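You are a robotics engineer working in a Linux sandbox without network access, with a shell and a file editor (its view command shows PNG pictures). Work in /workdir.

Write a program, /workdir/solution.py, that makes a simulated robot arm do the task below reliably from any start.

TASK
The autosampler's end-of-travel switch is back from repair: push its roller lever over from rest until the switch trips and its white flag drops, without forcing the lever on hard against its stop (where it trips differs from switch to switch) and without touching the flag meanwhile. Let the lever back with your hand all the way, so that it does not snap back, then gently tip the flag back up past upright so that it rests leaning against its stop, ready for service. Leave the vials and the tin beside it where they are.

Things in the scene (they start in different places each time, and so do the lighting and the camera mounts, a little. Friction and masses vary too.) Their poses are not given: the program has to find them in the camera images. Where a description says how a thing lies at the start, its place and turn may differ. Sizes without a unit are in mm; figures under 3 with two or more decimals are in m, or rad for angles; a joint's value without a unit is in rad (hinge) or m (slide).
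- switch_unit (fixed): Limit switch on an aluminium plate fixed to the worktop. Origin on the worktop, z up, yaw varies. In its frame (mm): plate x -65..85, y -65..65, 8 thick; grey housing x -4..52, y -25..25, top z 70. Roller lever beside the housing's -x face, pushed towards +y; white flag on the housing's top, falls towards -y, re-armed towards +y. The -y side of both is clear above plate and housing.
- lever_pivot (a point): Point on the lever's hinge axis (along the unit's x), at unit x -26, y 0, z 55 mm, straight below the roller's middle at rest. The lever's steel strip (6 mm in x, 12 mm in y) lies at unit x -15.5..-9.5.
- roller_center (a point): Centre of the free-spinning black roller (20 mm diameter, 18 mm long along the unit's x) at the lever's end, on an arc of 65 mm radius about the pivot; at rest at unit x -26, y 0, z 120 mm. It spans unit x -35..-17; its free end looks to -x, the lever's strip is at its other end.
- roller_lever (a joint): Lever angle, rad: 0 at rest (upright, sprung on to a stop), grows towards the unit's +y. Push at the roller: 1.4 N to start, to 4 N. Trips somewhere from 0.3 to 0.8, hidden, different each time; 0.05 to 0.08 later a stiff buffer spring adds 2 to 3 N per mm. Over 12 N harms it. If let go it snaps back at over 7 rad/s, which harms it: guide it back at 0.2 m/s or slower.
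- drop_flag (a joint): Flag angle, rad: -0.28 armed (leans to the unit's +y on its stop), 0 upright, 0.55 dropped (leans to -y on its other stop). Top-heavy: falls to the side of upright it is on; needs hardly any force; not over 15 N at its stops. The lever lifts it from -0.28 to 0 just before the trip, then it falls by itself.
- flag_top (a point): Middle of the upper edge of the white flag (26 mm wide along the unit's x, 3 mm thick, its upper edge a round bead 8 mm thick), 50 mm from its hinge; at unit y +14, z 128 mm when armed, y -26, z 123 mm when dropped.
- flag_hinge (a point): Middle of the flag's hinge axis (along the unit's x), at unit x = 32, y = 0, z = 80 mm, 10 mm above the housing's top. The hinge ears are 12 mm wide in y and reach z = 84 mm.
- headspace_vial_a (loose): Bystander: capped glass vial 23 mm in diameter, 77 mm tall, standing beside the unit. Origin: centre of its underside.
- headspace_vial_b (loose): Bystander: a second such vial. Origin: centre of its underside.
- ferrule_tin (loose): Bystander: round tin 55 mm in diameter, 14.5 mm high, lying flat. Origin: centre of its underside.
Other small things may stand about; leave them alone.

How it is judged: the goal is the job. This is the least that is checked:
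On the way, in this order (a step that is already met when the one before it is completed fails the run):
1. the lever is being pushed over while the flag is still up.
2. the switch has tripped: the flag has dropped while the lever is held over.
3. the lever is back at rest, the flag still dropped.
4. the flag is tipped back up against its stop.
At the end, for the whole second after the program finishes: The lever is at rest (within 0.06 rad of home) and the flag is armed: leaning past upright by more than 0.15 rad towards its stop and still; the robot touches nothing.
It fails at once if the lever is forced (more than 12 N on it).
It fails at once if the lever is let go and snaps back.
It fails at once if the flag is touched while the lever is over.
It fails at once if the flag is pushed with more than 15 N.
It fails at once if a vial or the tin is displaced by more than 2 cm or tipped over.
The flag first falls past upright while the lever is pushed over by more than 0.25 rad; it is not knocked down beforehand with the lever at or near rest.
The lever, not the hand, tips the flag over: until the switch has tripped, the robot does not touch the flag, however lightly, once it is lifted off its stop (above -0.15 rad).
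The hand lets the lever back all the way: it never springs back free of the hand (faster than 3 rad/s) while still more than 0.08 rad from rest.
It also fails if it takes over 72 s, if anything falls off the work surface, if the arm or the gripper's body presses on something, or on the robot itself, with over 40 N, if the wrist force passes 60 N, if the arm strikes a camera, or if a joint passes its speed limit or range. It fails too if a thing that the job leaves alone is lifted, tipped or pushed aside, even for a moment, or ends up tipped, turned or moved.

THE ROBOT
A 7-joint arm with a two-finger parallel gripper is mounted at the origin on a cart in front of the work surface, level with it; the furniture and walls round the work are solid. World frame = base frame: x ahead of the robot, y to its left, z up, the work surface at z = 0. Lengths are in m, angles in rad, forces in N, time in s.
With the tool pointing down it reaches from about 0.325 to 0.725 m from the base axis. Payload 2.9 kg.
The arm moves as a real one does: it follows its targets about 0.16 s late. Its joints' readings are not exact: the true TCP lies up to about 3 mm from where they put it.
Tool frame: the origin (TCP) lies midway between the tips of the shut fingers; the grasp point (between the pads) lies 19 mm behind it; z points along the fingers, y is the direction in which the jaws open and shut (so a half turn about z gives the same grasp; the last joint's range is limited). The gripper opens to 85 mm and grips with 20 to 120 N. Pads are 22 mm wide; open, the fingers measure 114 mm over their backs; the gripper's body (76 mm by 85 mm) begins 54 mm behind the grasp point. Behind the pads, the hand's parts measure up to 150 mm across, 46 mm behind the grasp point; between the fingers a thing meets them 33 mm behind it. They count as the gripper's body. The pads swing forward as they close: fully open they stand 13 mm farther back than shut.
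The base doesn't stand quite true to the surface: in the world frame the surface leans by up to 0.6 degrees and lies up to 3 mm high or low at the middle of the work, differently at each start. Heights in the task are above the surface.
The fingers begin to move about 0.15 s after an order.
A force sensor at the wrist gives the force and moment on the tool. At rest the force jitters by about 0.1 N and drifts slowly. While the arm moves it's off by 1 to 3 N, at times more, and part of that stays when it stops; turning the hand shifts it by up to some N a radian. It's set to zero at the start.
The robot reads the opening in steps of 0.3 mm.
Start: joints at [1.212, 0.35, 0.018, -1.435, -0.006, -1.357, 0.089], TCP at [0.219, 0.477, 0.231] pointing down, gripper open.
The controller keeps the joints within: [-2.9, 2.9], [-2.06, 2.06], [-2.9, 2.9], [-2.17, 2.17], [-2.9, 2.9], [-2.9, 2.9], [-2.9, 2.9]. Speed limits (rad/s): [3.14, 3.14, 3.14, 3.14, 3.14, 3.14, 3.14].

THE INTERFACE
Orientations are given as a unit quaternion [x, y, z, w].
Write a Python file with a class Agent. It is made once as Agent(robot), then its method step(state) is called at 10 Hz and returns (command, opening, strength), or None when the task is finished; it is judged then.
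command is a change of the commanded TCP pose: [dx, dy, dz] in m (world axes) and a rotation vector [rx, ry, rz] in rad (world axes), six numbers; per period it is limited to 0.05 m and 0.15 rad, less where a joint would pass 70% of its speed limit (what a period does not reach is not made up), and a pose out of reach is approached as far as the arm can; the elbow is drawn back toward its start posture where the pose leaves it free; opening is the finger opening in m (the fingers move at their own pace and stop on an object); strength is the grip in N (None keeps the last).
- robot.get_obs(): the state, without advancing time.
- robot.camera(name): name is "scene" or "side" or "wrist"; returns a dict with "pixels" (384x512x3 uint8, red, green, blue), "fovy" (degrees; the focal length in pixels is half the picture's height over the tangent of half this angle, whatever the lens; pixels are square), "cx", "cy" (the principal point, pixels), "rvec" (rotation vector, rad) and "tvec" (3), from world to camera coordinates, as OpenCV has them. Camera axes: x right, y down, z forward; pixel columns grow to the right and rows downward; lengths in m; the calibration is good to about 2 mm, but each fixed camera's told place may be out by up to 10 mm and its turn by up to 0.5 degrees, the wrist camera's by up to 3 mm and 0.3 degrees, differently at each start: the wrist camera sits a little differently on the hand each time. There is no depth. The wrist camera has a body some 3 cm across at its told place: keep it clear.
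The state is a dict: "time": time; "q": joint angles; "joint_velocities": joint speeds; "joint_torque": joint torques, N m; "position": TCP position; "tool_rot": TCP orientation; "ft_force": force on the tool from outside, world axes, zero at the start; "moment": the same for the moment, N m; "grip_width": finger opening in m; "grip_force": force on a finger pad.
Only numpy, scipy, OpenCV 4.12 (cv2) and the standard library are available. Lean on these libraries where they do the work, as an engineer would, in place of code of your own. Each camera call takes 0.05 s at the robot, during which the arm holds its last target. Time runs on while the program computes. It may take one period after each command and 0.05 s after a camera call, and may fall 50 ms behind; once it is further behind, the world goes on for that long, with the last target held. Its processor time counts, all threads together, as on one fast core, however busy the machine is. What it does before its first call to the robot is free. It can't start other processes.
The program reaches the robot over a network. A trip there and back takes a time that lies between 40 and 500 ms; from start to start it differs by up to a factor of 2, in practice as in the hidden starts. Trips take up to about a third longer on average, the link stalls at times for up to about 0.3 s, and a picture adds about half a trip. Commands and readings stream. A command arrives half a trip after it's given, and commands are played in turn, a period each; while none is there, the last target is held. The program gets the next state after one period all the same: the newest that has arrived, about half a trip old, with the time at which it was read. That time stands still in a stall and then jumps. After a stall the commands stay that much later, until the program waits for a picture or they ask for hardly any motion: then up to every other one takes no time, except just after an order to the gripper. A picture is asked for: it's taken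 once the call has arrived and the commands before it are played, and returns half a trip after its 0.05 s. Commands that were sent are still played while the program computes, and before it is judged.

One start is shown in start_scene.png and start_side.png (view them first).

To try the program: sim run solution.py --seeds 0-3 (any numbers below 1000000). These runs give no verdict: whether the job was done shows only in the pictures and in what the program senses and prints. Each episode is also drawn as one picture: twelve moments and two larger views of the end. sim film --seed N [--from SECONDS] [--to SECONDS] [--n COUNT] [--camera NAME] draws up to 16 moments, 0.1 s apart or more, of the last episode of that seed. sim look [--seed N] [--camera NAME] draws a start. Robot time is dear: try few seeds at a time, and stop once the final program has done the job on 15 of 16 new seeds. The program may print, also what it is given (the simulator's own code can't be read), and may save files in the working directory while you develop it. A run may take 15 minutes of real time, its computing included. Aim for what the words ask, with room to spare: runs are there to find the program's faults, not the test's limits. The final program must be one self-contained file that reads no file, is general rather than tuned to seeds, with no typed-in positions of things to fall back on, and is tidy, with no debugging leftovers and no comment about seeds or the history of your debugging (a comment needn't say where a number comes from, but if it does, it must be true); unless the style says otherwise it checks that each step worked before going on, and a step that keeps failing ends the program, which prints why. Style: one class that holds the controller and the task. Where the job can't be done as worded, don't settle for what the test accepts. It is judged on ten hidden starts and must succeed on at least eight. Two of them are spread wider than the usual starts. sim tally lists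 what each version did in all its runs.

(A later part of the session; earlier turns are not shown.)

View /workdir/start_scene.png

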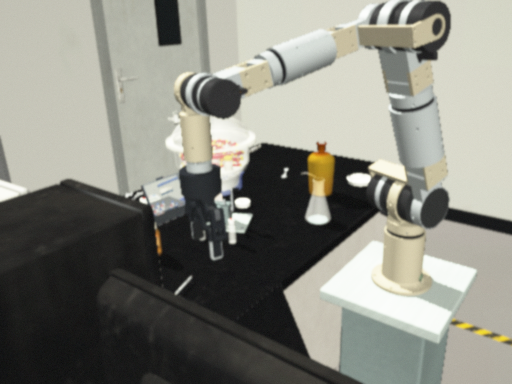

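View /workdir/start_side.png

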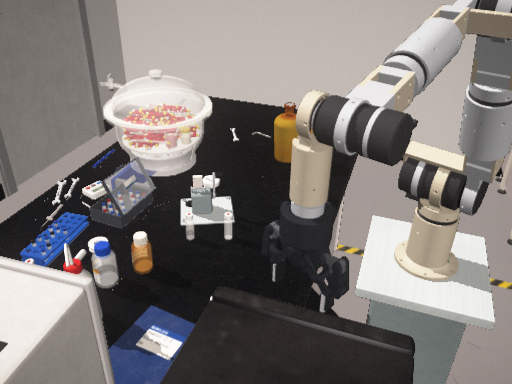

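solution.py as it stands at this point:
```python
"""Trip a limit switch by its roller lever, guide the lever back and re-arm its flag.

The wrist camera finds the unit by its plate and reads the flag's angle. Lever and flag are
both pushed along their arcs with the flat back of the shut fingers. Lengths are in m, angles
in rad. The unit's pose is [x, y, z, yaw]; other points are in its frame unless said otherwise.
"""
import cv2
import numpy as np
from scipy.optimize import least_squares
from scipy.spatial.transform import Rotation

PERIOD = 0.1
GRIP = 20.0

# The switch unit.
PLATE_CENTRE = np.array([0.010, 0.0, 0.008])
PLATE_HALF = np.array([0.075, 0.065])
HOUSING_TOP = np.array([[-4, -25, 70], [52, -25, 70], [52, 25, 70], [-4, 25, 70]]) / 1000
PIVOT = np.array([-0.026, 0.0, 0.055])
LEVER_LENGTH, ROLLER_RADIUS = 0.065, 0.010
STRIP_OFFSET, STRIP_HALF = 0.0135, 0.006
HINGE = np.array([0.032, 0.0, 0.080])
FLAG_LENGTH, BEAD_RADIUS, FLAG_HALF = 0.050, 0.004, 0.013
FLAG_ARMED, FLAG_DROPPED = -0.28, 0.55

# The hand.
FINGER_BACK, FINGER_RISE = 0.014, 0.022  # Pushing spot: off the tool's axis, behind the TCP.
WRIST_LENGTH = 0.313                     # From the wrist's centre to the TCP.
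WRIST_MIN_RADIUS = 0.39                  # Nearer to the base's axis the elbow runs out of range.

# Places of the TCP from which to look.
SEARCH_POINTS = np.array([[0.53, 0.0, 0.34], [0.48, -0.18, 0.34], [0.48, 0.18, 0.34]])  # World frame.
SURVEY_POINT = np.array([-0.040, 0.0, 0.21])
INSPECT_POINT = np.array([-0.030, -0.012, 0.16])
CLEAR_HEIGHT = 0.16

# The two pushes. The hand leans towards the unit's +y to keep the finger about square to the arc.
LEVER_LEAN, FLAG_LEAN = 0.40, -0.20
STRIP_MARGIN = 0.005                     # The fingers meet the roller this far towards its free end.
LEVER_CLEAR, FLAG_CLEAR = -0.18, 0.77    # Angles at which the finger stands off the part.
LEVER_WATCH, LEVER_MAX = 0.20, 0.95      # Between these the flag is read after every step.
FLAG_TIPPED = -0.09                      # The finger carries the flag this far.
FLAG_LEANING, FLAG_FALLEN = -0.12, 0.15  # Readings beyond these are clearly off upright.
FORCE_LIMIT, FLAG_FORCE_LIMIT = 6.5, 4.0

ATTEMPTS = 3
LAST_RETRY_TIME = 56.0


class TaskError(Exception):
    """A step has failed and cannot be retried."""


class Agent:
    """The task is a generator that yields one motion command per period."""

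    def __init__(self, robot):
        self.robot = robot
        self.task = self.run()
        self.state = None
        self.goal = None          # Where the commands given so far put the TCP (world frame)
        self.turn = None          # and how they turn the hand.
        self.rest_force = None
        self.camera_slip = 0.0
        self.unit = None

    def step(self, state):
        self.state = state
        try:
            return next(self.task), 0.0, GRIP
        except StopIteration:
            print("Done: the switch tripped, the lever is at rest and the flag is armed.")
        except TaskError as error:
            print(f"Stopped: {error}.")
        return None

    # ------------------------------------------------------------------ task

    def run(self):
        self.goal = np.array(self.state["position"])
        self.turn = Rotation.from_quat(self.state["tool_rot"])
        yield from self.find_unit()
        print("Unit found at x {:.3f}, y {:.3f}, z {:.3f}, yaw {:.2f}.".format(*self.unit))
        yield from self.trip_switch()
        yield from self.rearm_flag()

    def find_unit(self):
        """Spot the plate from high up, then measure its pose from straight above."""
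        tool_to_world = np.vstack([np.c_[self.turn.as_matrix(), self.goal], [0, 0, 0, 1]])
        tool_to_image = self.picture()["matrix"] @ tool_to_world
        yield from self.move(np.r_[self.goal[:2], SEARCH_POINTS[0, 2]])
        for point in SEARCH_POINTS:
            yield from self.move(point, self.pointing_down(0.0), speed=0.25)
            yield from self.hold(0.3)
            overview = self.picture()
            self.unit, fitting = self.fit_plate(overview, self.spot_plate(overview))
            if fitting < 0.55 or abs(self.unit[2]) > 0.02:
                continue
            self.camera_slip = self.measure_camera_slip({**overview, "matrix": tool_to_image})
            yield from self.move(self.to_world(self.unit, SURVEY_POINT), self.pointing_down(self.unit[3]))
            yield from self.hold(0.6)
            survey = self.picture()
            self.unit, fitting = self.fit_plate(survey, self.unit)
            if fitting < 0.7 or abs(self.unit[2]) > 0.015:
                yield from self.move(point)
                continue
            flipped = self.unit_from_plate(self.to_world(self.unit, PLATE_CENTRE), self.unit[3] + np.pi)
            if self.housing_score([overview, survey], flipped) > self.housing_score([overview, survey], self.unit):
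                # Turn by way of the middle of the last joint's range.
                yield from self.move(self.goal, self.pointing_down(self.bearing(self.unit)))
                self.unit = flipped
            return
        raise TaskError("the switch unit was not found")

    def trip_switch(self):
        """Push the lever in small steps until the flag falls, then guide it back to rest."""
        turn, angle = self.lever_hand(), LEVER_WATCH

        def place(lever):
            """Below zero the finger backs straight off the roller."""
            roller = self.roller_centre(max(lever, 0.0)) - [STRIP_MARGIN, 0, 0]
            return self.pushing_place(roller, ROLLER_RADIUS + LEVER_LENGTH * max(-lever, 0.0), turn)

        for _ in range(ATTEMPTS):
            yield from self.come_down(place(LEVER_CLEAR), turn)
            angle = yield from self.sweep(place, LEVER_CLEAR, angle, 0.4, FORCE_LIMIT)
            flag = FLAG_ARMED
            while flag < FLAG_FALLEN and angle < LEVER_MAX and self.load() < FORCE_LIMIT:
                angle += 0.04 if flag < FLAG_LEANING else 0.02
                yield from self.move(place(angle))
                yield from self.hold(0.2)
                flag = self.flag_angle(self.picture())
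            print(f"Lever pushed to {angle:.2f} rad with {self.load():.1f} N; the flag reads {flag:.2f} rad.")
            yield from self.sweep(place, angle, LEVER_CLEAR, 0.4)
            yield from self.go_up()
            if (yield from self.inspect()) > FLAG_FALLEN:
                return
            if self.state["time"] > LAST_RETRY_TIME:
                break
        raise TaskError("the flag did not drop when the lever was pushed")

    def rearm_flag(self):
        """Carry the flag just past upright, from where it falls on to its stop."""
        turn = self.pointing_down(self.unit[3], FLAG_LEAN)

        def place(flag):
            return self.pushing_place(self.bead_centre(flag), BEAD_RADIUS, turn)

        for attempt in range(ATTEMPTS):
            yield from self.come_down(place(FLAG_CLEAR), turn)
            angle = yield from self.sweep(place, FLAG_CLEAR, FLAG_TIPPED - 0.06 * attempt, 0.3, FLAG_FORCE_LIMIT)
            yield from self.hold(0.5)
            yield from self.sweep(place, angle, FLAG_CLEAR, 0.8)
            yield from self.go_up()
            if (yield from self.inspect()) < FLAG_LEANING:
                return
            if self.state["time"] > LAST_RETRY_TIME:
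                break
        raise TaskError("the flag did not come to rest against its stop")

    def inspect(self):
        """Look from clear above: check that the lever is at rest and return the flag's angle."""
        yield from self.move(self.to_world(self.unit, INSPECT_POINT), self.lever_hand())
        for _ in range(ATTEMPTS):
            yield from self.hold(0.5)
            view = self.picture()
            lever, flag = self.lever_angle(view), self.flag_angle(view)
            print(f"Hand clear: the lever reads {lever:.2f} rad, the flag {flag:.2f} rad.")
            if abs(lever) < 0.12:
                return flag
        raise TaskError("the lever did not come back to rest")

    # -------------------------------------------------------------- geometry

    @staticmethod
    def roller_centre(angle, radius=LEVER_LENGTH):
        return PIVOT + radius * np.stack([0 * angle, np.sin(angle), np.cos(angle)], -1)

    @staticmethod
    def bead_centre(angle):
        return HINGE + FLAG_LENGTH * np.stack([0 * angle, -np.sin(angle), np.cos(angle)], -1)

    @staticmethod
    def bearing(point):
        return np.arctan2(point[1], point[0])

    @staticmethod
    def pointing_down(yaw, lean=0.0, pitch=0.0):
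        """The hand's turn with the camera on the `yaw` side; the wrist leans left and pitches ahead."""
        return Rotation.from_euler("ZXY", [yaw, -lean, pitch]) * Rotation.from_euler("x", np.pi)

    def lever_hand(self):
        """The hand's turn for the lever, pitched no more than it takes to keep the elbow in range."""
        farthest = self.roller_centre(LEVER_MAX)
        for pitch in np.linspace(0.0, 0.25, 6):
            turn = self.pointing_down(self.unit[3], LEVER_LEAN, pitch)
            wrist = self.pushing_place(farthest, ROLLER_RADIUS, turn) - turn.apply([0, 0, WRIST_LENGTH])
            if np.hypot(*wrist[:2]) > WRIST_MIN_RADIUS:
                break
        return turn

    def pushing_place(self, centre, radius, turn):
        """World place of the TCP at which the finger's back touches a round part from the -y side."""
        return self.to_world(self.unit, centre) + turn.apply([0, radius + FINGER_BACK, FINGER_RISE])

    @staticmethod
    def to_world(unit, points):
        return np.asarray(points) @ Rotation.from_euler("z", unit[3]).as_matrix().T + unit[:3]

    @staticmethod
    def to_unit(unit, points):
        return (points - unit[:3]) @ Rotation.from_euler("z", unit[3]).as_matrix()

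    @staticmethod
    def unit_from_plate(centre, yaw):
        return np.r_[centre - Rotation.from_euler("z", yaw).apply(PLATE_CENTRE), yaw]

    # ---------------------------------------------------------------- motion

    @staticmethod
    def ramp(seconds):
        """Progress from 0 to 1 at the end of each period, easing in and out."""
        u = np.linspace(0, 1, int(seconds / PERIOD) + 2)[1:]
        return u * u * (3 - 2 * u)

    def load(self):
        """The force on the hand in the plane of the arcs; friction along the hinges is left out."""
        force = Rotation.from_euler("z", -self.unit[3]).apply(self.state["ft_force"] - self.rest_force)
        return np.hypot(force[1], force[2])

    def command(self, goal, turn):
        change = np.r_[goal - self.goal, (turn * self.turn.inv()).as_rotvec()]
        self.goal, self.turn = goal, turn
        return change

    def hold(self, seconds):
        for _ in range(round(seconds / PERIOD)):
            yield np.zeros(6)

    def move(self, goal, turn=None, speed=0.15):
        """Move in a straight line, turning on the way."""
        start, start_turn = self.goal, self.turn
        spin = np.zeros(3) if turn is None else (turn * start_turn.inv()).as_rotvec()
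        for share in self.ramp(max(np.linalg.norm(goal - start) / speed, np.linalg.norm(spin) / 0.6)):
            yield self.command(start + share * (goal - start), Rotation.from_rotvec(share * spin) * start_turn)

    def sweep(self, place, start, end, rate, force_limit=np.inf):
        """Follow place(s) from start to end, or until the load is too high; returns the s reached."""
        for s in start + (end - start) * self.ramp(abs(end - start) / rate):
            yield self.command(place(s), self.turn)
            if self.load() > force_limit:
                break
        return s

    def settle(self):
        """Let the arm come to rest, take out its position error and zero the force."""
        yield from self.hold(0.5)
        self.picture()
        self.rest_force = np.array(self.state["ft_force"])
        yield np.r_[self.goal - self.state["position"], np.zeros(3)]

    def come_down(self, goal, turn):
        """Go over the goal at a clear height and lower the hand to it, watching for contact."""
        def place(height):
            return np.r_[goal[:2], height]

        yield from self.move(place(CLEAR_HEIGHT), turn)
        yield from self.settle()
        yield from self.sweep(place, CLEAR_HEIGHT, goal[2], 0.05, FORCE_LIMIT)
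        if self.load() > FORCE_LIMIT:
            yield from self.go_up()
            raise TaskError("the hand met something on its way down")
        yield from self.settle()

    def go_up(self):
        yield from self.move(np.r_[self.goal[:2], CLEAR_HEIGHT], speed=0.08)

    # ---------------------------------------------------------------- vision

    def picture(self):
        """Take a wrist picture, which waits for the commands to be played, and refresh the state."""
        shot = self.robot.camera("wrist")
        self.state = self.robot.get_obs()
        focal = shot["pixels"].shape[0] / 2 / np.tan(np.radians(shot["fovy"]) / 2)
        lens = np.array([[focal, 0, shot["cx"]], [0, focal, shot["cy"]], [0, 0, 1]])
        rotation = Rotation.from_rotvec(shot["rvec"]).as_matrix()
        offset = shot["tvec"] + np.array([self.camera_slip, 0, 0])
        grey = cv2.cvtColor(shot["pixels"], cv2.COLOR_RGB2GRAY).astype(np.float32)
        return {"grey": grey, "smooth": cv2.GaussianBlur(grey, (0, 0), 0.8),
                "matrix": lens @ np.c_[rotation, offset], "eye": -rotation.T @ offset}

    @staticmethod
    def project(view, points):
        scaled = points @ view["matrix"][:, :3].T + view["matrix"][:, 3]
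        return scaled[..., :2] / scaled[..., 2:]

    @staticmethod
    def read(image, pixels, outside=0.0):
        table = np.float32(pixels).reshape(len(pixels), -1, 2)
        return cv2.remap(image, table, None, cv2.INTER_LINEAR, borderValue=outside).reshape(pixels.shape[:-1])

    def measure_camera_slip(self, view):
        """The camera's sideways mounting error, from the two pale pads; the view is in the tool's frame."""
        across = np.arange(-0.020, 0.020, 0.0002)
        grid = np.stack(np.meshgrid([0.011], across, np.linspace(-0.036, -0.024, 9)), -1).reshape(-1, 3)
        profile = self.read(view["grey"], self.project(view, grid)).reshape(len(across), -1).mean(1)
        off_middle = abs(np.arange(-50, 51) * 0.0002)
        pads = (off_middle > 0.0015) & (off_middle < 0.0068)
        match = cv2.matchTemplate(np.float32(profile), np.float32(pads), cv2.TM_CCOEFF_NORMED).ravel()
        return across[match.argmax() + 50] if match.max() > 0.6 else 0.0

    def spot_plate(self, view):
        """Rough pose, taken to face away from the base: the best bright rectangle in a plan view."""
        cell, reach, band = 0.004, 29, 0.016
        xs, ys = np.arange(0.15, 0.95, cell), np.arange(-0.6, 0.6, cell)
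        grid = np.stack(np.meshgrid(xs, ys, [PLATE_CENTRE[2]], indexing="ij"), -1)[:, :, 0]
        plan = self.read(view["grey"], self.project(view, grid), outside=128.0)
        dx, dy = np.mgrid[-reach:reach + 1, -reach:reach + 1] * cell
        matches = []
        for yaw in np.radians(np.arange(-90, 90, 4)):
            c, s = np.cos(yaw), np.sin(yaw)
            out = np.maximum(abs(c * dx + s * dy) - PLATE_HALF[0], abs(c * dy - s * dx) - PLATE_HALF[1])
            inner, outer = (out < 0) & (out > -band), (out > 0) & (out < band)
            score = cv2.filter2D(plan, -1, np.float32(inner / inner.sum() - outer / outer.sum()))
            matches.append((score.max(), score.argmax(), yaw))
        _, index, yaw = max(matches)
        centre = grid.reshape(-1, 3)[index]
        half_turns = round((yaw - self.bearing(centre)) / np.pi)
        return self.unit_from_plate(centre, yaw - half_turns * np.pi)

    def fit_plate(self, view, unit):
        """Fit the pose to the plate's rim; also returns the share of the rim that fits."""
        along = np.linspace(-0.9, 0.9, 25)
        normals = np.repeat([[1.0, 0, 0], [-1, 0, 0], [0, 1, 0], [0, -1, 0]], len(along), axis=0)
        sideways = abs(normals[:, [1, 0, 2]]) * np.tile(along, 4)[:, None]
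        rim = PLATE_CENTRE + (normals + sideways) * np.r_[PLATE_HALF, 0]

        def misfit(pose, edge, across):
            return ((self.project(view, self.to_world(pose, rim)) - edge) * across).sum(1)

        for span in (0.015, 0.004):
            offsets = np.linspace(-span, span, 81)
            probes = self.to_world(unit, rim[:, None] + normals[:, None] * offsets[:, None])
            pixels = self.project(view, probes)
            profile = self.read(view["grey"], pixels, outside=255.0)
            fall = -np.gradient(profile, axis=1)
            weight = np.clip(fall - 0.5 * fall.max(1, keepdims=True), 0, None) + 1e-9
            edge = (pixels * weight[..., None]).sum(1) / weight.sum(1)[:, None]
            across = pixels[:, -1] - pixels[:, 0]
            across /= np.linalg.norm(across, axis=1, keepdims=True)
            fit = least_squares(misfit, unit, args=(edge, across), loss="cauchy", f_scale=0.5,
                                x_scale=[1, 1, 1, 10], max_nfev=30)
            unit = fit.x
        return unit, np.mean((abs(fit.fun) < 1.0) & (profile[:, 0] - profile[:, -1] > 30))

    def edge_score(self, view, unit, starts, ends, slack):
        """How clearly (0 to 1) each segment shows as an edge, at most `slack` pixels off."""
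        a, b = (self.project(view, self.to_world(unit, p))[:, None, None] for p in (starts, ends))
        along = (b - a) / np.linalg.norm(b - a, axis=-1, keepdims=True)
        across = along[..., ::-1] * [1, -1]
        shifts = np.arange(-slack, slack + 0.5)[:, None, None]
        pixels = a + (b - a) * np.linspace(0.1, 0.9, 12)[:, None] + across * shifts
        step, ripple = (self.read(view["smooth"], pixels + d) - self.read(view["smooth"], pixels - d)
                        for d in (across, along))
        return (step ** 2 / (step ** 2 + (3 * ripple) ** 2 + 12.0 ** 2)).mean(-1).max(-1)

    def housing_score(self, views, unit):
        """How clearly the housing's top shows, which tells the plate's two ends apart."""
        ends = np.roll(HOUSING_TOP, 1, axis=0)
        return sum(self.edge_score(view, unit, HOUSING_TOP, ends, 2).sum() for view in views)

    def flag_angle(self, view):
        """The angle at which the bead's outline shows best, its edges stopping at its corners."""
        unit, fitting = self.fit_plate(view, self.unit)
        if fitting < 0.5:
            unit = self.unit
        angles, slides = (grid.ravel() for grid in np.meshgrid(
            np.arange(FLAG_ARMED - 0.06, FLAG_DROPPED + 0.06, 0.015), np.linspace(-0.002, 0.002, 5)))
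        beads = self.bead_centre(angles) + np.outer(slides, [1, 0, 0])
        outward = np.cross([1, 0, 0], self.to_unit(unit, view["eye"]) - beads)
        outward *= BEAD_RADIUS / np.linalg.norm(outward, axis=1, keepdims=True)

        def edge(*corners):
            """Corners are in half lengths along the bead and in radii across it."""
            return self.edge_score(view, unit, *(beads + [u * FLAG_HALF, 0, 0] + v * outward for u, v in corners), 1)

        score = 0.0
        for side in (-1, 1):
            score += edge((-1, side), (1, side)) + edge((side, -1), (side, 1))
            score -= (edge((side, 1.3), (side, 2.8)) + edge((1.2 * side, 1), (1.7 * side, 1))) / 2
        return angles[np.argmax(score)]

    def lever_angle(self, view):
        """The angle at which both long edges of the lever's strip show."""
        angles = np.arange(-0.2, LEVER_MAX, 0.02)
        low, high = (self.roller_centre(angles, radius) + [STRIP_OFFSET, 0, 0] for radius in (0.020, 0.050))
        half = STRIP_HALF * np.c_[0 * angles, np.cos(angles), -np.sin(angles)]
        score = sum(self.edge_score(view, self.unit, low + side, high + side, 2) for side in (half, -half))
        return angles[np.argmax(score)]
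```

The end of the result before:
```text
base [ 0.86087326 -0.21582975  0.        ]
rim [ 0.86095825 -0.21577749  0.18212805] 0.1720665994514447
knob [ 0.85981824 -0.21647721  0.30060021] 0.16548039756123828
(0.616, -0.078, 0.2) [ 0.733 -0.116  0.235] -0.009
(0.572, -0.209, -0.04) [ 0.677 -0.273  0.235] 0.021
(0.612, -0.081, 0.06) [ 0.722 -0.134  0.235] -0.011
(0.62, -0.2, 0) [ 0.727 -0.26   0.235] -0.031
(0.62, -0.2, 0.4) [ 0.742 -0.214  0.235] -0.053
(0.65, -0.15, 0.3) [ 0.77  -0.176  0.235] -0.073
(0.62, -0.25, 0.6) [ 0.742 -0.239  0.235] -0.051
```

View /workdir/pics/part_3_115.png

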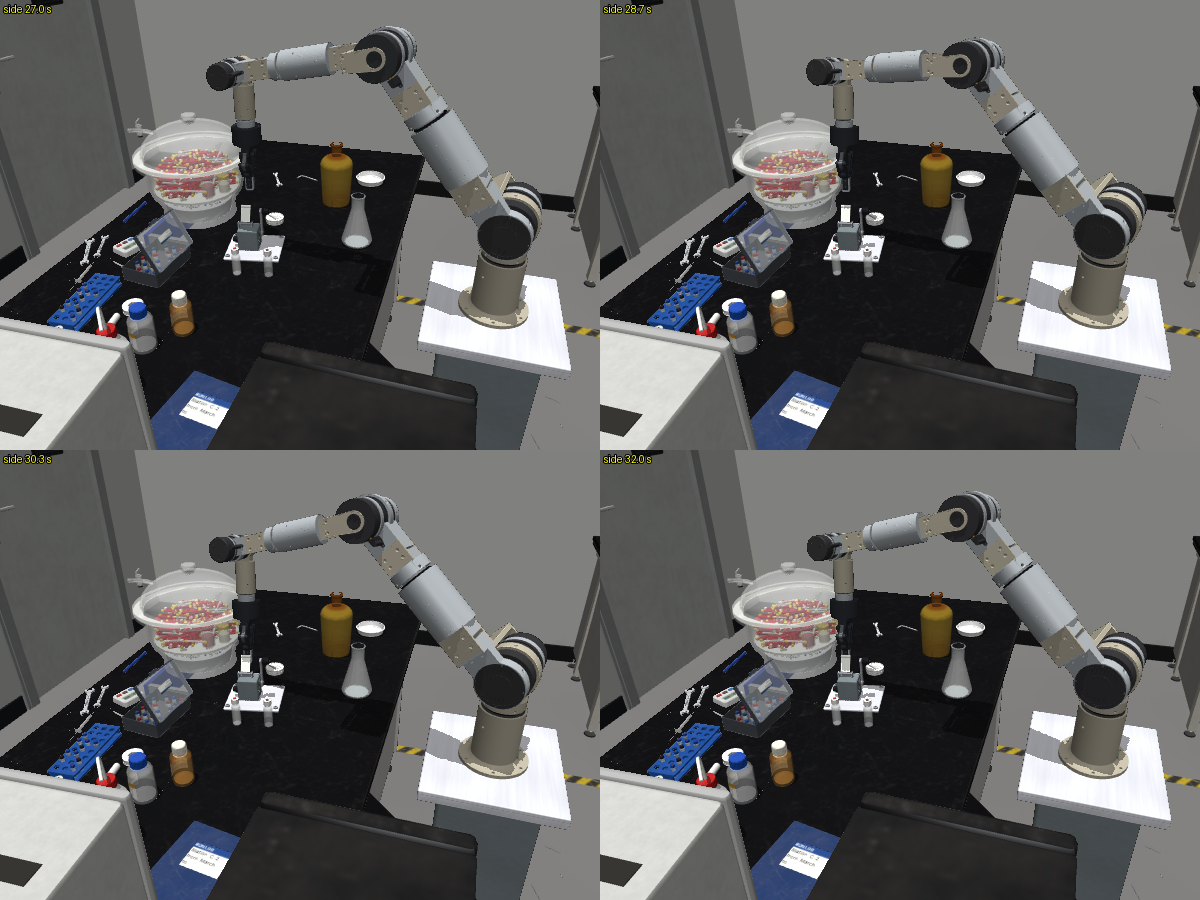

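```bash
cd /workdir; cat > /tmp/scan.py <<'E'
import subprocess,cv2,numpy as np,os
t=[]
for s in range(200,264):
    f=subprocess.run(['sim','look','--seed',str(s),'--camera','side'],capture_output=True,text=True).stdout.split()[-1]
    t.append(cv2.putText(cv2.imread(f)[70:290,90:330].copy(),str(s),(170,20),0,0.7,(0,255,0),2)); os.remove(f)
cv2.imwrite('pics/a.png',np.vstack([np.hstack(t[i:i+8]) for i in range(0,64,8)]))
E
time python3 /tmp/scan.py
```

View /workdir/pics/a.png

```text

real	4m27.378s
user	0m3.619s
sys	0m0.632s
```

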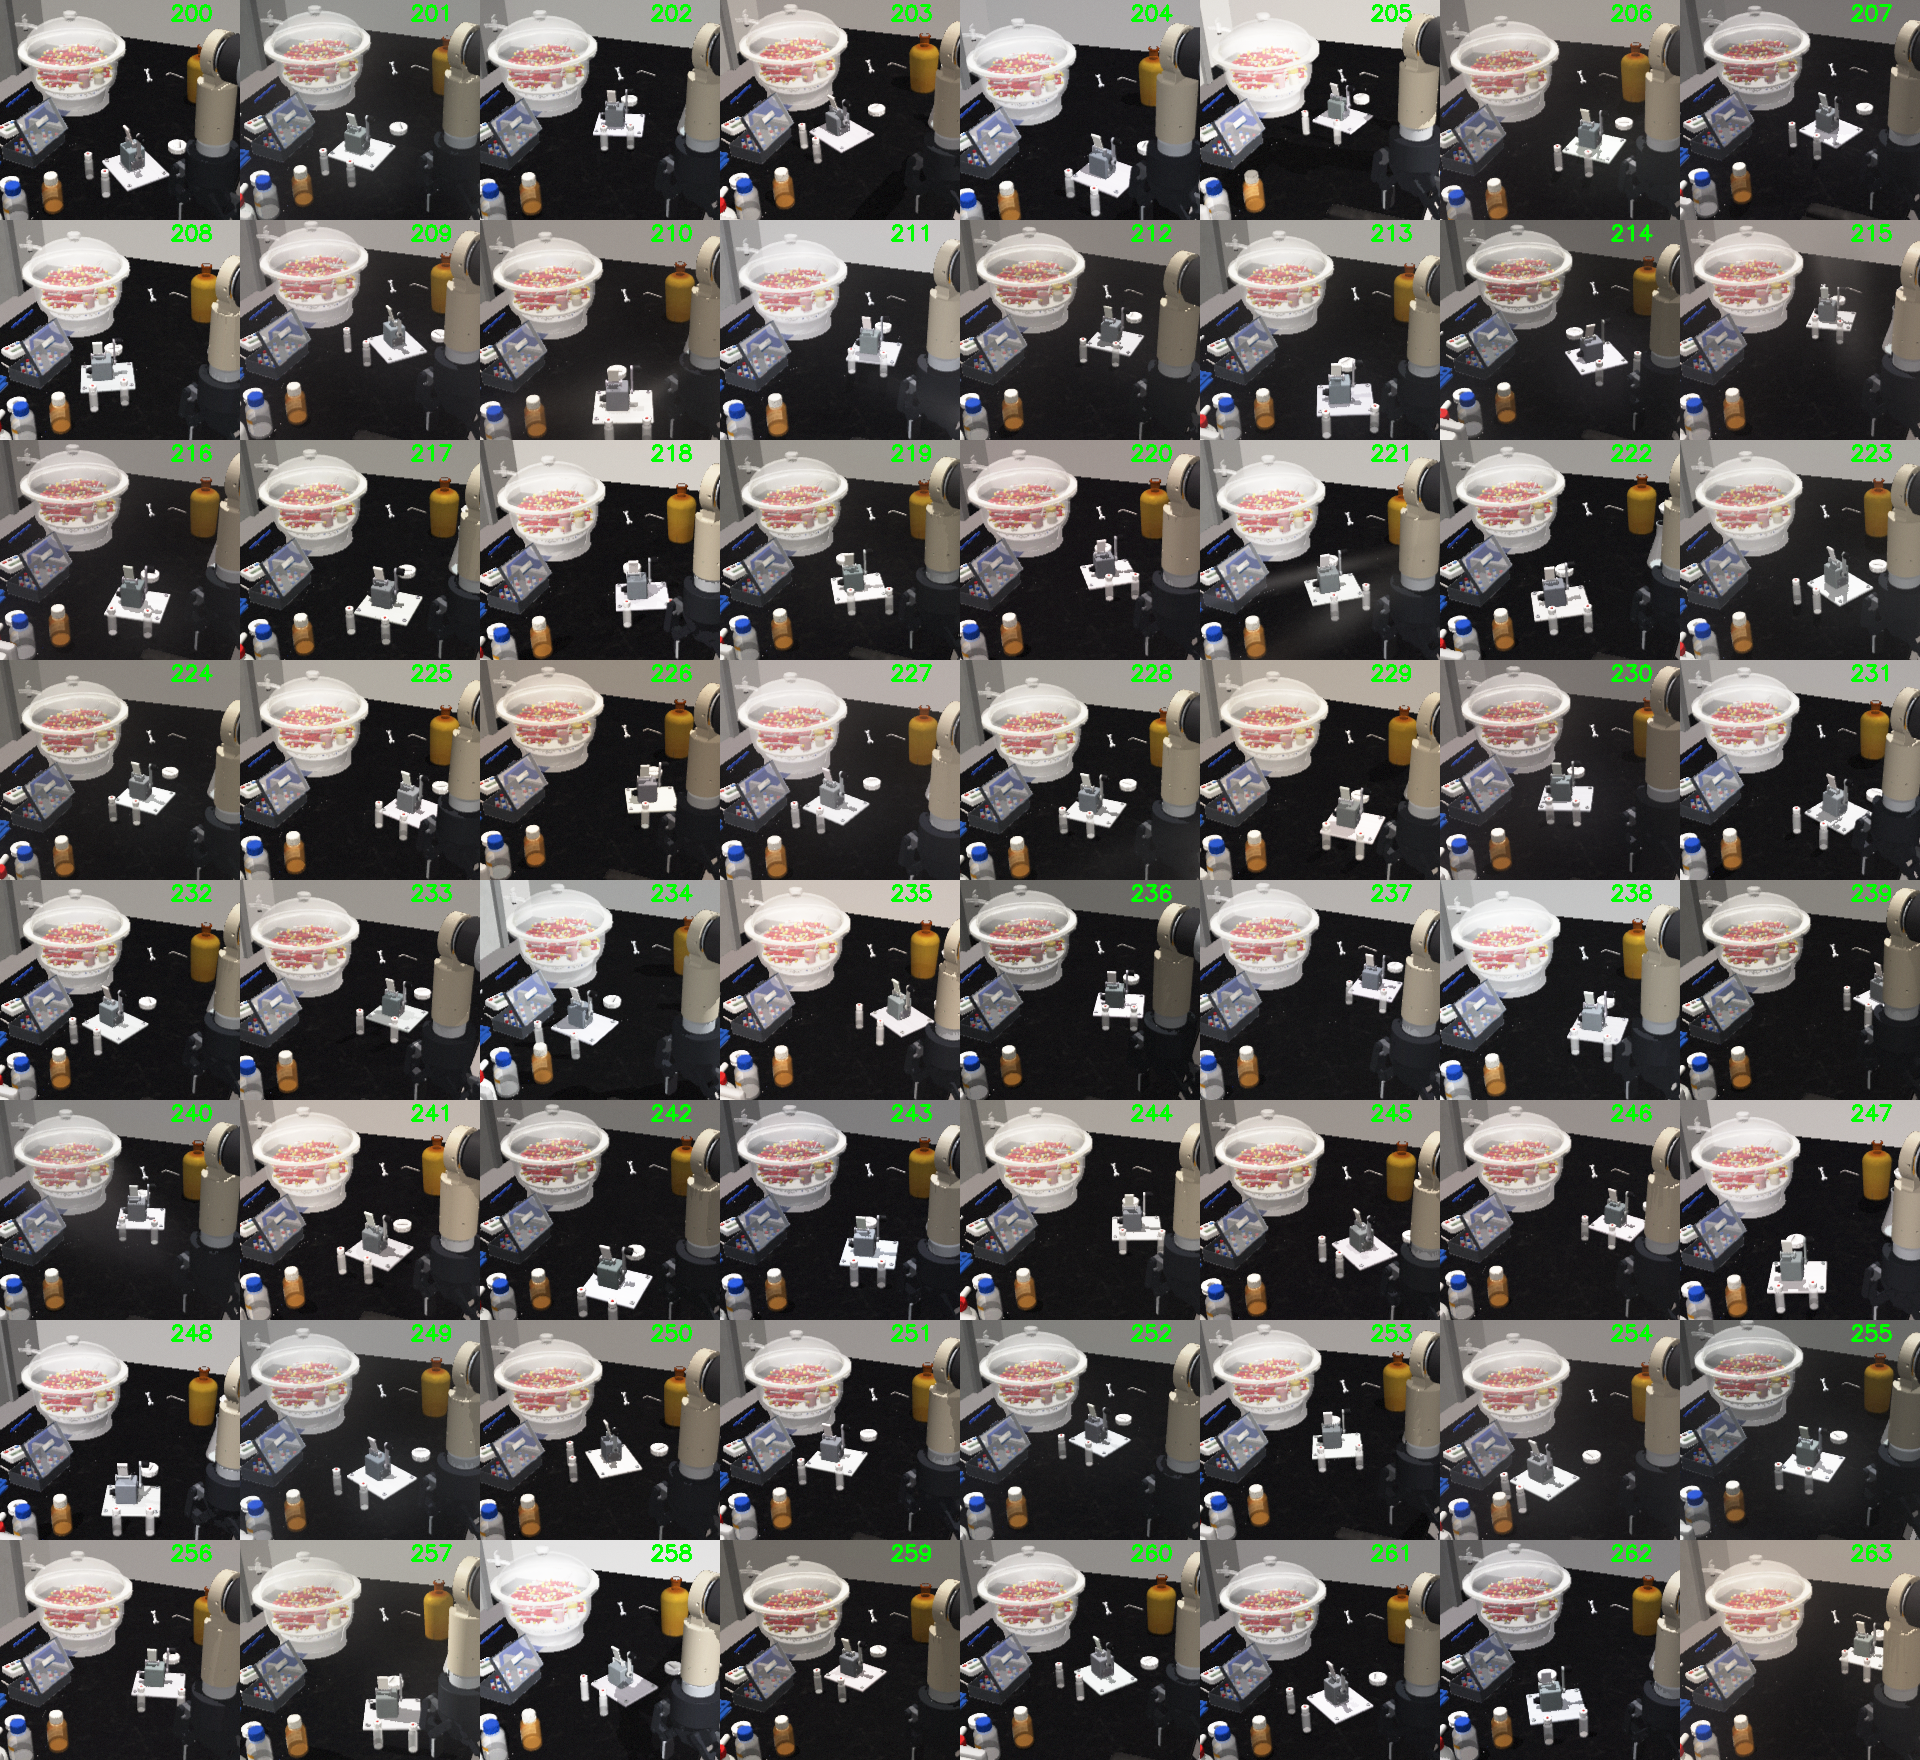

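```bash
cd /workdir; python3 - <<'E'
s=open('solution.py').read()
def rep(a,b):
    global s
    assert s.count(a)==1,a
    s=s.replace(a,b)
a=s.index('    def lever_hand'); b=s.index('    def pushing_place')
s=s[:a]+'''    def working_turn(self, lean, least_pitch, centre):
        """The hand's turn for a push at `centre`: pitched back as far as the elbow's range allows."""
        for pitch in np.linspace(least_pitch, MAX_PITCH, 12):
            turn = self.pointing_down(self.unit[3], lean, pitch)
            wrist = self.pushing_place(centre, 0.0, turn) - turn.apply([0, 0, WRIST_LENGTH])
            if np.hypot(*wrist[:2]) > WRIST_MIN_RADIUS:
                break
        return turn

    def lever_turn(self):
        return self.working_turn(LEVER_LEAN, LEVER_PITCH, self.roller_centre(LEVER_MAX))

    def flag_turn(self):
        return self.working_turn(FLAG_LEAN, FLAG_PITCH, self.bead_centre(FLAG_CLEAR))

'''+s[b:]
s=s.replace("self.lever_hand()","self.lever_turn()")
rep("turn = self.pointing_down(self.unit[3], FLAG_LEAN)","turn = self.flag_turn()")
rep('''# The two pushes. The hand leans towards the unit's +y to keep the finger about square to the arc.
LEVER_LEAN, FLAG_LEAN = 0.40, -0.20
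''','''# The two pushes. The hand leans (to +y) to keep the finger about square to the arc, and pitches
# back (to -x) to keep the camera over the plate, away from tall things beyond the unit.
LEVER_LEAN, FLAG_LEAN = 0.40, -0.20
LEVER_PITCH, FLAG_PITCH, MAX_PITCH = -0.15, -0.30, 0.25
''')
rep("WRIST_MIN_RADIUS = 0.39                  # Nearer to the base's axis the elbow runs out of range.","WRIST_MIN_RADIUS = 0.42                  # From the base's axis; leaves the elbow some range.")
open('solution.py','w').write(s)
E
sim run solution.py --seeds 203,230,234,263
```

```text
seed 203: ran (33.72 s, 0.13 s of it while the program computed)
  peaks (forces smoothed over 0.04 s; joint_speed as a share of its limit): {'wrist_N': 3.82, 'joint_speed': 0.22}
  printed:
    Unit found at x 0.627, y -0.042, z -0.005, yaw -0.47.
    Lever pushed to 0.60 rad with 3.5 N; the flag reads 0.43 rad.
    Hand clear: the lever reads -0.02 rad, the flag 0.44 rad.
    Hand clear: the lever reads -0.02 rad, the flag -0.25 rad.
    Done: the switch tripped, the lever is at rest and the flag is armed.
seed 230: ran (34.89 s, 0.16 s of it while the program computed)
  peaks (forces smoothed over 0.04 s; joint_speed as a share of its limit): {'wrist_N': 5.12, 'joint_speed': 0.28}
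  printed:
    Unit found at x 0.609, y -0.045, z -0.003, yaw 0.29.
    Lever pushed to 0.60 rad with 3.7 N; the flag reads 0.43 rad.
    Hand clear: the lever reads 0.02 rad, the flag 0.50 rad.
    Hand clear: the lever reads 0.02 rad, the flag -0.25 rad.
    Done: the switch tripped, the lever is at rest and the flag is armed.
seed 234: ran (34.71 s, 0.17 s of it while the program computed)
  peaks (forces smoothed over 0.04 s; joint_speed as a share of its limit): {'wrist_N': 4.63, 'joint_speed': 0.22}
  printed:
    Unit found at x 0.646, y 0.039, z -0.002, yaw -0.18.
    Lever pushed to 0.50 rad with 3.6 N; the flag reads 0.46 rad.
    Hand clear: the lever reads -0.06 rad, the flag 0.53 rad.
    Hand clear: the lever reads -0.06 rad, the flag -0.23 rad.
    Done: the switch tripped, the lever is at rest and the flag is armed.
seed 263: ran (35.44 s, 0.16 s of it while the program computed)
  peaks (forces smoothed over 0.04 s; joint_speed as a share of its limit): {'wrist_N': 4.72, 'joint_speed': 0.32}
  printed:
    Unit found at x 0.496, y -0.266, z -0.007, yaw -0.11.
    Lever pushed to 0.58 rad with 3.6 N; the flag reads 0.43 rad.
    Hand clear: the lever reads -0.02 rad, the flag 0.53 rad.
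    Hand clear: the lever reads -0.02 rad, the flag -0.23 rad.
    Done: the switch tripped, the lever is at rest and the flag is armed.
seed 203 drawn, picture: /workdir/pics/film_39_203.png
seed 230 drawn, picture: /workdir/pics/film_39_230.png
seed 234 drawn, picture: /workdir/pics/film_39_234.png
seed 263 drawn, picture: /workdir/pics/film_39_263.png
4 run
```

```bash
cd /workdir; sim film --seed 230 --from 16 --to 33 --n 16 --camera wrist
```

View /workdir/pics/part_4_230.png

```text
picture: /workdir/pics/part_4_230.png
```

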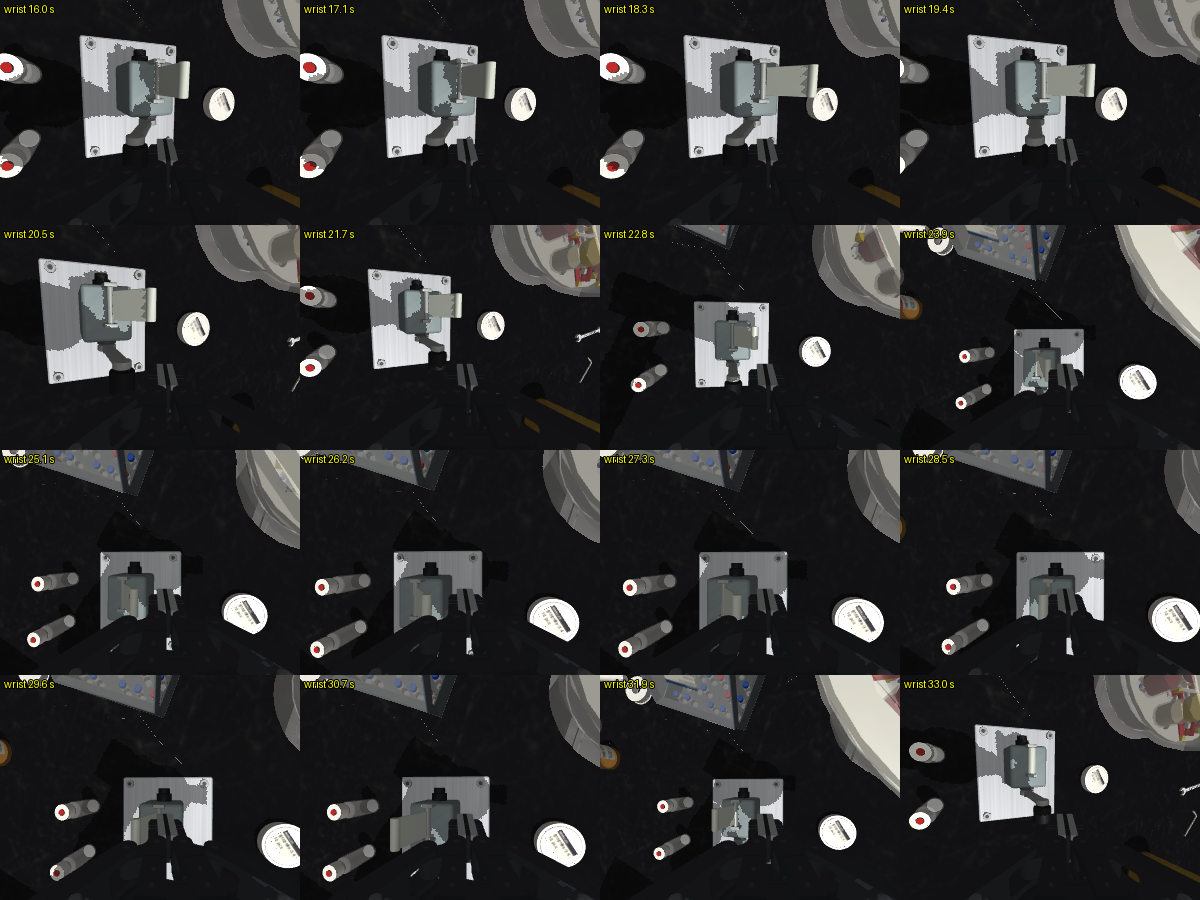

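```bash
cd /workdir; cat solution.py - > chk.py <<'E'

Base=Agent
class Agent(Base):
    def rearm_flag(s):
        f=[]
        for c in Base.rearm_flag(s):
            f.append(np.linalg.norm(s.state['ft_force']-s.rest_force)); yield c
        print('rearm force peak %.1f'%max(f), np.round(f[25::5],1))
E
sim run chk.py --seeds 230,234 | grep -A2 rearm; rm chk.py; sim run solution.py --seeds 202,205,208,214,215,239,240,244,247,250,254,259 | grep -v -e drawn -e printed; sim tally | tail -3
python3 - <<'E'
import cv2,glob,os,numpy as np
t=[]
for s in (203,230,234,263,202,205,208,214,215,239,240,244,247,250,254,259):
    im=cv2.imread(min(glob.glob('pics/film_*_%d.png'%s),key=os.path.getmtime))[675:,:600]
    t.append(cv2.putText(cv2.resize(im,(480,360)),str(s),(400,30),0,0.8,(0,255,0),2))
cv2.imwrite('pics/ends.png',np.vstack([np.hstack(t[i:i+4]) for i in range(0,16,4)]))
E
```

View /workdir/pics/ends.png

```text
    rearm force peak 2.0 [0.6 0.4 0.2 0.1 0.5 0.7 0.5 0.6 0.3 0.2 0.3 0.2 0.7 0.6 0.7 0.3 0.7]
    Done: the switch tripped, the lever is at rest and the flag is armed.
seed 234: ran (34.71 s, 0.17 s of it while the program computed)
--
    rearm force peak 2.6 [0.3 0.3 0.4 0.1 0.4 0.6 0.5 0.2 0.4 0.1 0.3 0.6 0.3 0.4 0.5 1.  0.3]
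    Done: the switch tripped, the lever is at rest and the flag is armed.
seed 230 drawn, picture: /workdir/pics/film_41_230.png
seed 202: ran (36.46 s, 0.17 s of it while the program computed)
  peaks (forces smoothed over 0.04 s; joint_speed as a share of its limit): {'wrist_N': 4.92, 'joint_speed': 0.31}
    Unit found at x 0.573, y -0.160, z -0.006, yaw 0.24.
    Lever pushed to 0.62 rad with 4.1 N; the flag reads 0.46 rad.
    Hand clear: the lever reads -0.04 rad, the flag 0.52 rad.
    Hand clear: the lever reads -0.04 rad, the flag -0.25 rad.
    Done: the switch tripped, the lever is at rest and the flag is armed.
seed 205: ran (34.42 s, 0.17 s of it while the program computed)
  peaks (forces smoothed over 0.04 s; joint_speed as a share of its limit): {'wrist_N': 4.8, 'joint_speed': 0.27}
    Unit found at x 0.588, y -0.191, z -0.002, yaw -0.26.
    Lever pushed to 0.56 rad with 3.7 N; the flag reads 0.44 rad.
    Hand clear: the lever reads -0.02 rad, the flag 0.52 rad.
    Hand clear: the lever reads -0.02 rad, the flag -0.25 rad.
    Done: the switch tripped, the lever is at rest and the flag is armed.
seed 208: ran (31.36 s, 0.15 s of it while the program computed)
  peaks (forces smoothed over 0.04 s; joint_speed as a share of its limit): {'wrist_N': 3.63, 'joint_speed': 0.29}
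    Unit found at x 0.627, y 0.043, z -0.001, yaw 0.47.
    Lever pushed to 0.34 rad with 2.5 N; the flag reads 0.46 rad.
    Hand clear: the lever reads 0.02 rad, the flag 0.55 rad.
    Hand clear: the lever reads 0.02 rad, the flag -0.23 rad.
    Done: the switch tripped, the lever is at rest and the flag is armed.
seed 214: ran (36.31 s, 0.15 s of it while the program computed)
  peaks (forces smoothed over 0.04 s; joint_speed as a share of its limit): {'wrist_N': 4.59, 'joint_speed': 0.34}
    Unit found at x 0.529, y -0.059, z -0.002, yaw 0.77.
    Lever pushed to 0.56 rad with 3.9 N; the flag reads 0.40 rad.
    Hand clear: the lever reads -0.00 rad, the flag 0.50 rad.
    Hand clear: the lever reads -0.00 rad, the flag -0.25 rad.
    Done: the switch tripped, the lever is at rest and the flag is armed.
seed 215: ran (34.03 s, 0.16 s of it while the program computed)
  peaks (forces smoothed over 0.04 s; joint_speed as a share of its limit): {'wrist_N': 3.81, 'joint_speed': 0.35}
    Unit found at x 0.604, y -0.300, z -0.005, yaw 0.16.
    Lever pushed to 0.50 rad with 3.7 N; the flag reads 0.49 rad.
    Hand clear: the lever reads -0.08 rad, the flag 0.50 rad.
    Hand clear: the lever reads -0.06 rad, the flag -0.25 rad.
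    Done: the switch tripped, the lever is at rest and the flag is armed.
seed 239: ran (30.47 s, 0.17 s of it while the program computed)
  peaks (forces smoothed over 0.04 s; joint_speed as a share of its limit): {'wrist_N': 3.9, 'joint_speed': 0.41}
    Unit found at x 0.422, y -0.208, z 0.001, yaw -0.49.
    Lever pushed to 0.38 rad with 2.7 N; the flag reads 0.49 rad.
    Hand clear: the lever reads 0.04 rad, the flag 0.50 rad.
    Hand clear: the lever reads 0.04 rad, the flag -0.26 rad.
    Done: the switch tripped, the lever is at rest and the flag is armed.
seed 240: ran (34.56 s, 0.18 s of it while the program computed)
  peaks (forces smoothed over 0.04 s; joint_speed as a share of its limit): {'wrist_N': 5.04, 'joint_speed': 0.34}
    Unit found at x 0.587, y -0.186, z -0.005, yaw 0.29.
    Lever pushed to 0.54 rad with 3.5 N; the flag reads 0.47 rad.
    Hand clear: the lever reads -0.00 rad, the flag 0.50 rad.
    Hand clear: the lever reads -0.02 rad, the flag -0.25 rad.
    Done: the switch tripped, the lever is at rest and the flag is armed.
seed 244: ran (37.18 s, 0.16 s of it while the program computed)
  peaks (forces smoothed over 0.04 s; joint_speed as a share of its limit): {'wrist_N': 4.74, 'joint_speed': 0.32}
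    Unit found at x 0.495, y -0.142, z 0.000, yaw 0.35.
    Lever pushed to 0.66 rad with 4.0 N; the flag reads 0.40 rad.
    Hand clear: the lever reads -0.00 rad, the flag 0.47 rad.
    Hand clear: the lever reads -0.00 rad, the flag -0.26 rad.
    Done: the switch tripped, the lever is at rest and the flag is armed.
seed 247: ran (34.18 s, 0.17 s of it while the program computed)
  peaks (forces smoothed over 0.04 s; joint_speed as a share of its limit): {'wrist_N': 4.75, 'joint_speed': 0.32}
    Unit found at x 0.550, y 0.112, z -0.000, yaw 0.32.
    Lever pushed to 0.54 rad with 3.5 N; the flag reads 0.44 rad.
    Hand clear: the lever reads -0.02 rad, the flag 0.49 rad.
    Hand clear: the lever reads -0.02 rad, the flag -0.23 rad.
    Done: the switch tripped, the lever is at rest and the flag is armed.
seed 250: ran (37.7 s, 0.17 s of it while the program computed)
  peaks (forces smoothed over 0.04 s; joint_speed as a share of its limit): {'wrist_N': 6.02, 'joint_speed': 0.3}
    Unit found at x 0.579, y -0.077, z -0.005, yaw -0.84.
    Lever pushed to 0.76 rad with 4.4 N; the flag reads 0.46 rad.
    Hand clear: the lever reads -0.04 rad, the flag 0.49 rad.
    Hand clear: the lever reads -0.04 rad, the flag -0.26 rad.
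    Done: the switch tripped, the lever is at rest and the flag is armed.
seed 254: ran (33.81 s, 0.17 s of it while the program computed)
  peaks (forces smoothed over 0.04 s; joint_speed as a share of its limit): {'wrist_N': 4.65, 'joint_speed': 0.23}
    Unit found at x 0.630, y 0.065, z -0.002, yaw -0.32.
    Lever pushed to 0.50 rad with 3.3 N; the flag reads 0.50 rad.
    Hand clear: the lever reads -0.02 rad, the flag 0.52 rad.
    Hand clear: the lever reads -0.02 rad, the flag -0.25 rad.
    Done: the switch tripped, the lever is at rest and the flag is armed.
seed 259: ran (36.22 s, 0.17 s of it while the program computed)
  peaks (forces smoothed over 0.04 s; joint_speed as a share of its limit): {'wrist_N': 4.97, 'joint_speed': 0.26}
    Unit found at x 0.609, y -0.097, z -0.001, yaw -0.26.
    Lever pushed to 0.62 rad with 3.7 N; the flag reads 0.40 rad.
    Hand clear: the lever reads -0.04 rad, the flag 0.49 rad.
    Hand clear: the lever reads -0.04 rad, the flag -0.25 rad.
    Done: the switch tripped, the lever is at rest and the flag is armed.
12 run
version 7, solution.py: 16 runs, on seeds 100-115; peak wrist force 6 N, highest fall 0 mm, largest shift of a thing to be left alone 0 mm
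version 8, solution.py as it stands: 16 runs, on seeds 202-203,205,208,214-215,230,234,239-240,244,247,250,254,259,263; peak wrist force 6 N, highest fall 0 mm, largest shift of a thing to be left alone 0 mm
version 9, chk.py: 2 runs, on seeds 230,234; peak wrist force 5 N, highest fall 0 mm, largest shift of a thing to be left alone 0 mm
```

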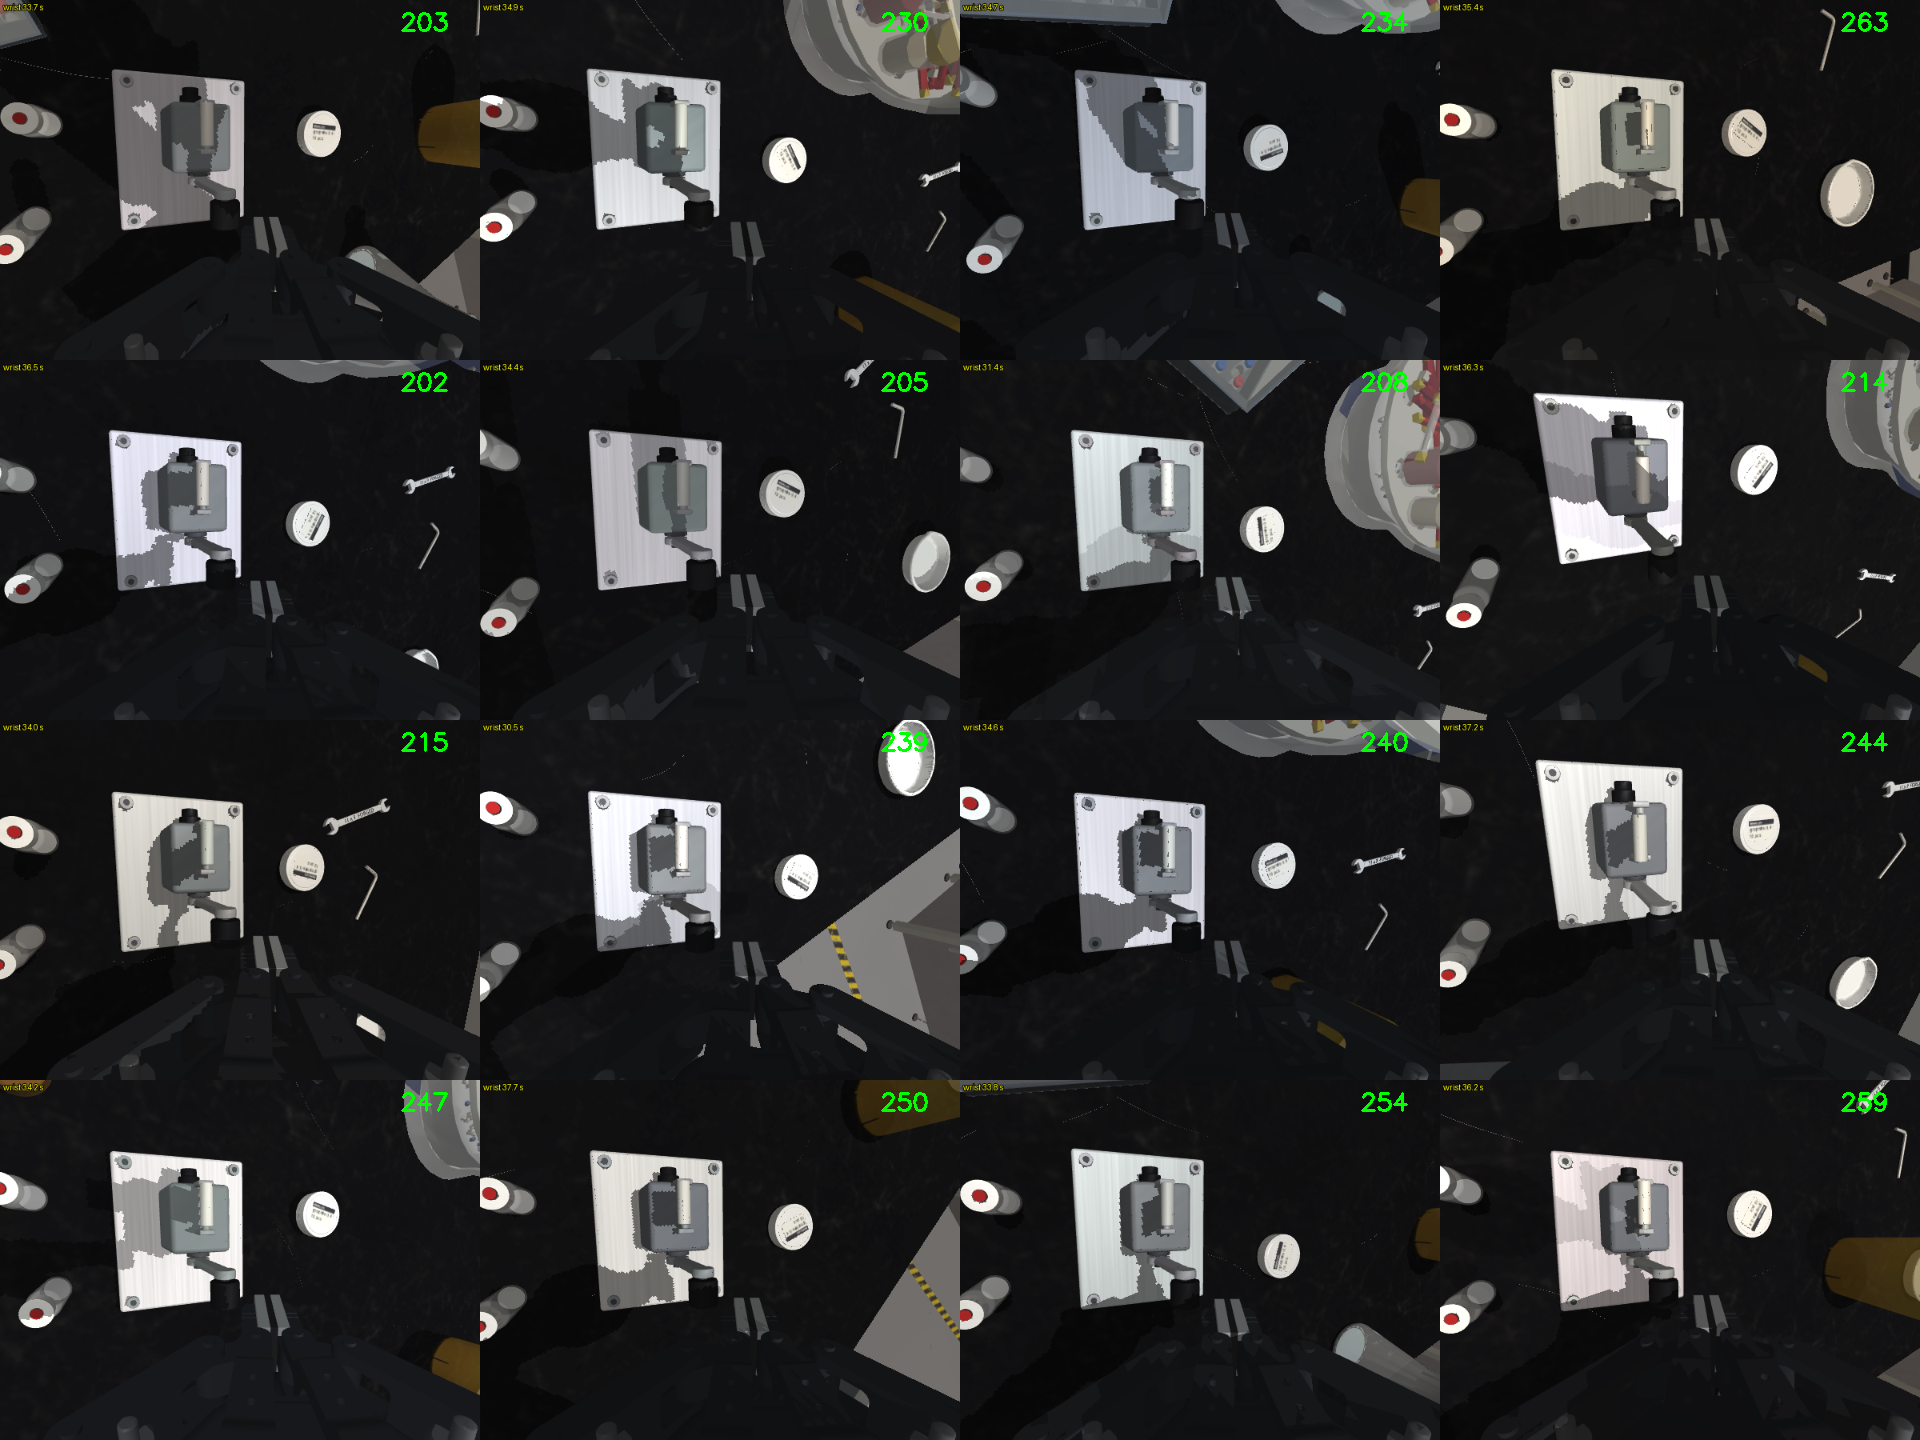

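```bash
cd /workdir; sed -i 's/if abs(lever) < 0.12:/if lever < 0.12:/' solution.py; grep -n "lever < 0.12" solution.py; sim run solution.py --seeds 215; rm -rf __pycache__; ls
```

```text
171:            if lever < 0.12:
seed 215: ran (34.03 s, 0.16 s of it while the program computed)
  peaks (forces smoothed over 0.04 s; joint_speed as a share of its limit): {'wrist_N': 3.81, 'joint_speed': 0.35}
  printed:
    Unit found at x 0.604, y -0.300, z -0.005, yaw 0.16.
    Lever pushed to 0.50 rad with 3.7 N; the flag reads 0.49 rad.
    Hand clear: the lever reads -0.08 rad, the flag 0.50 rad.
    Hand clear: the lever reads -0.06 rad, the flag -0.25 rad.
    Done: the switch tripped, the lever is at rest and the flag is armed.
seed 215 drawn, picture: /workdir/pics/film_54_215.png
1 run
pics
solution.py
start_scene.png
start_side.png
```

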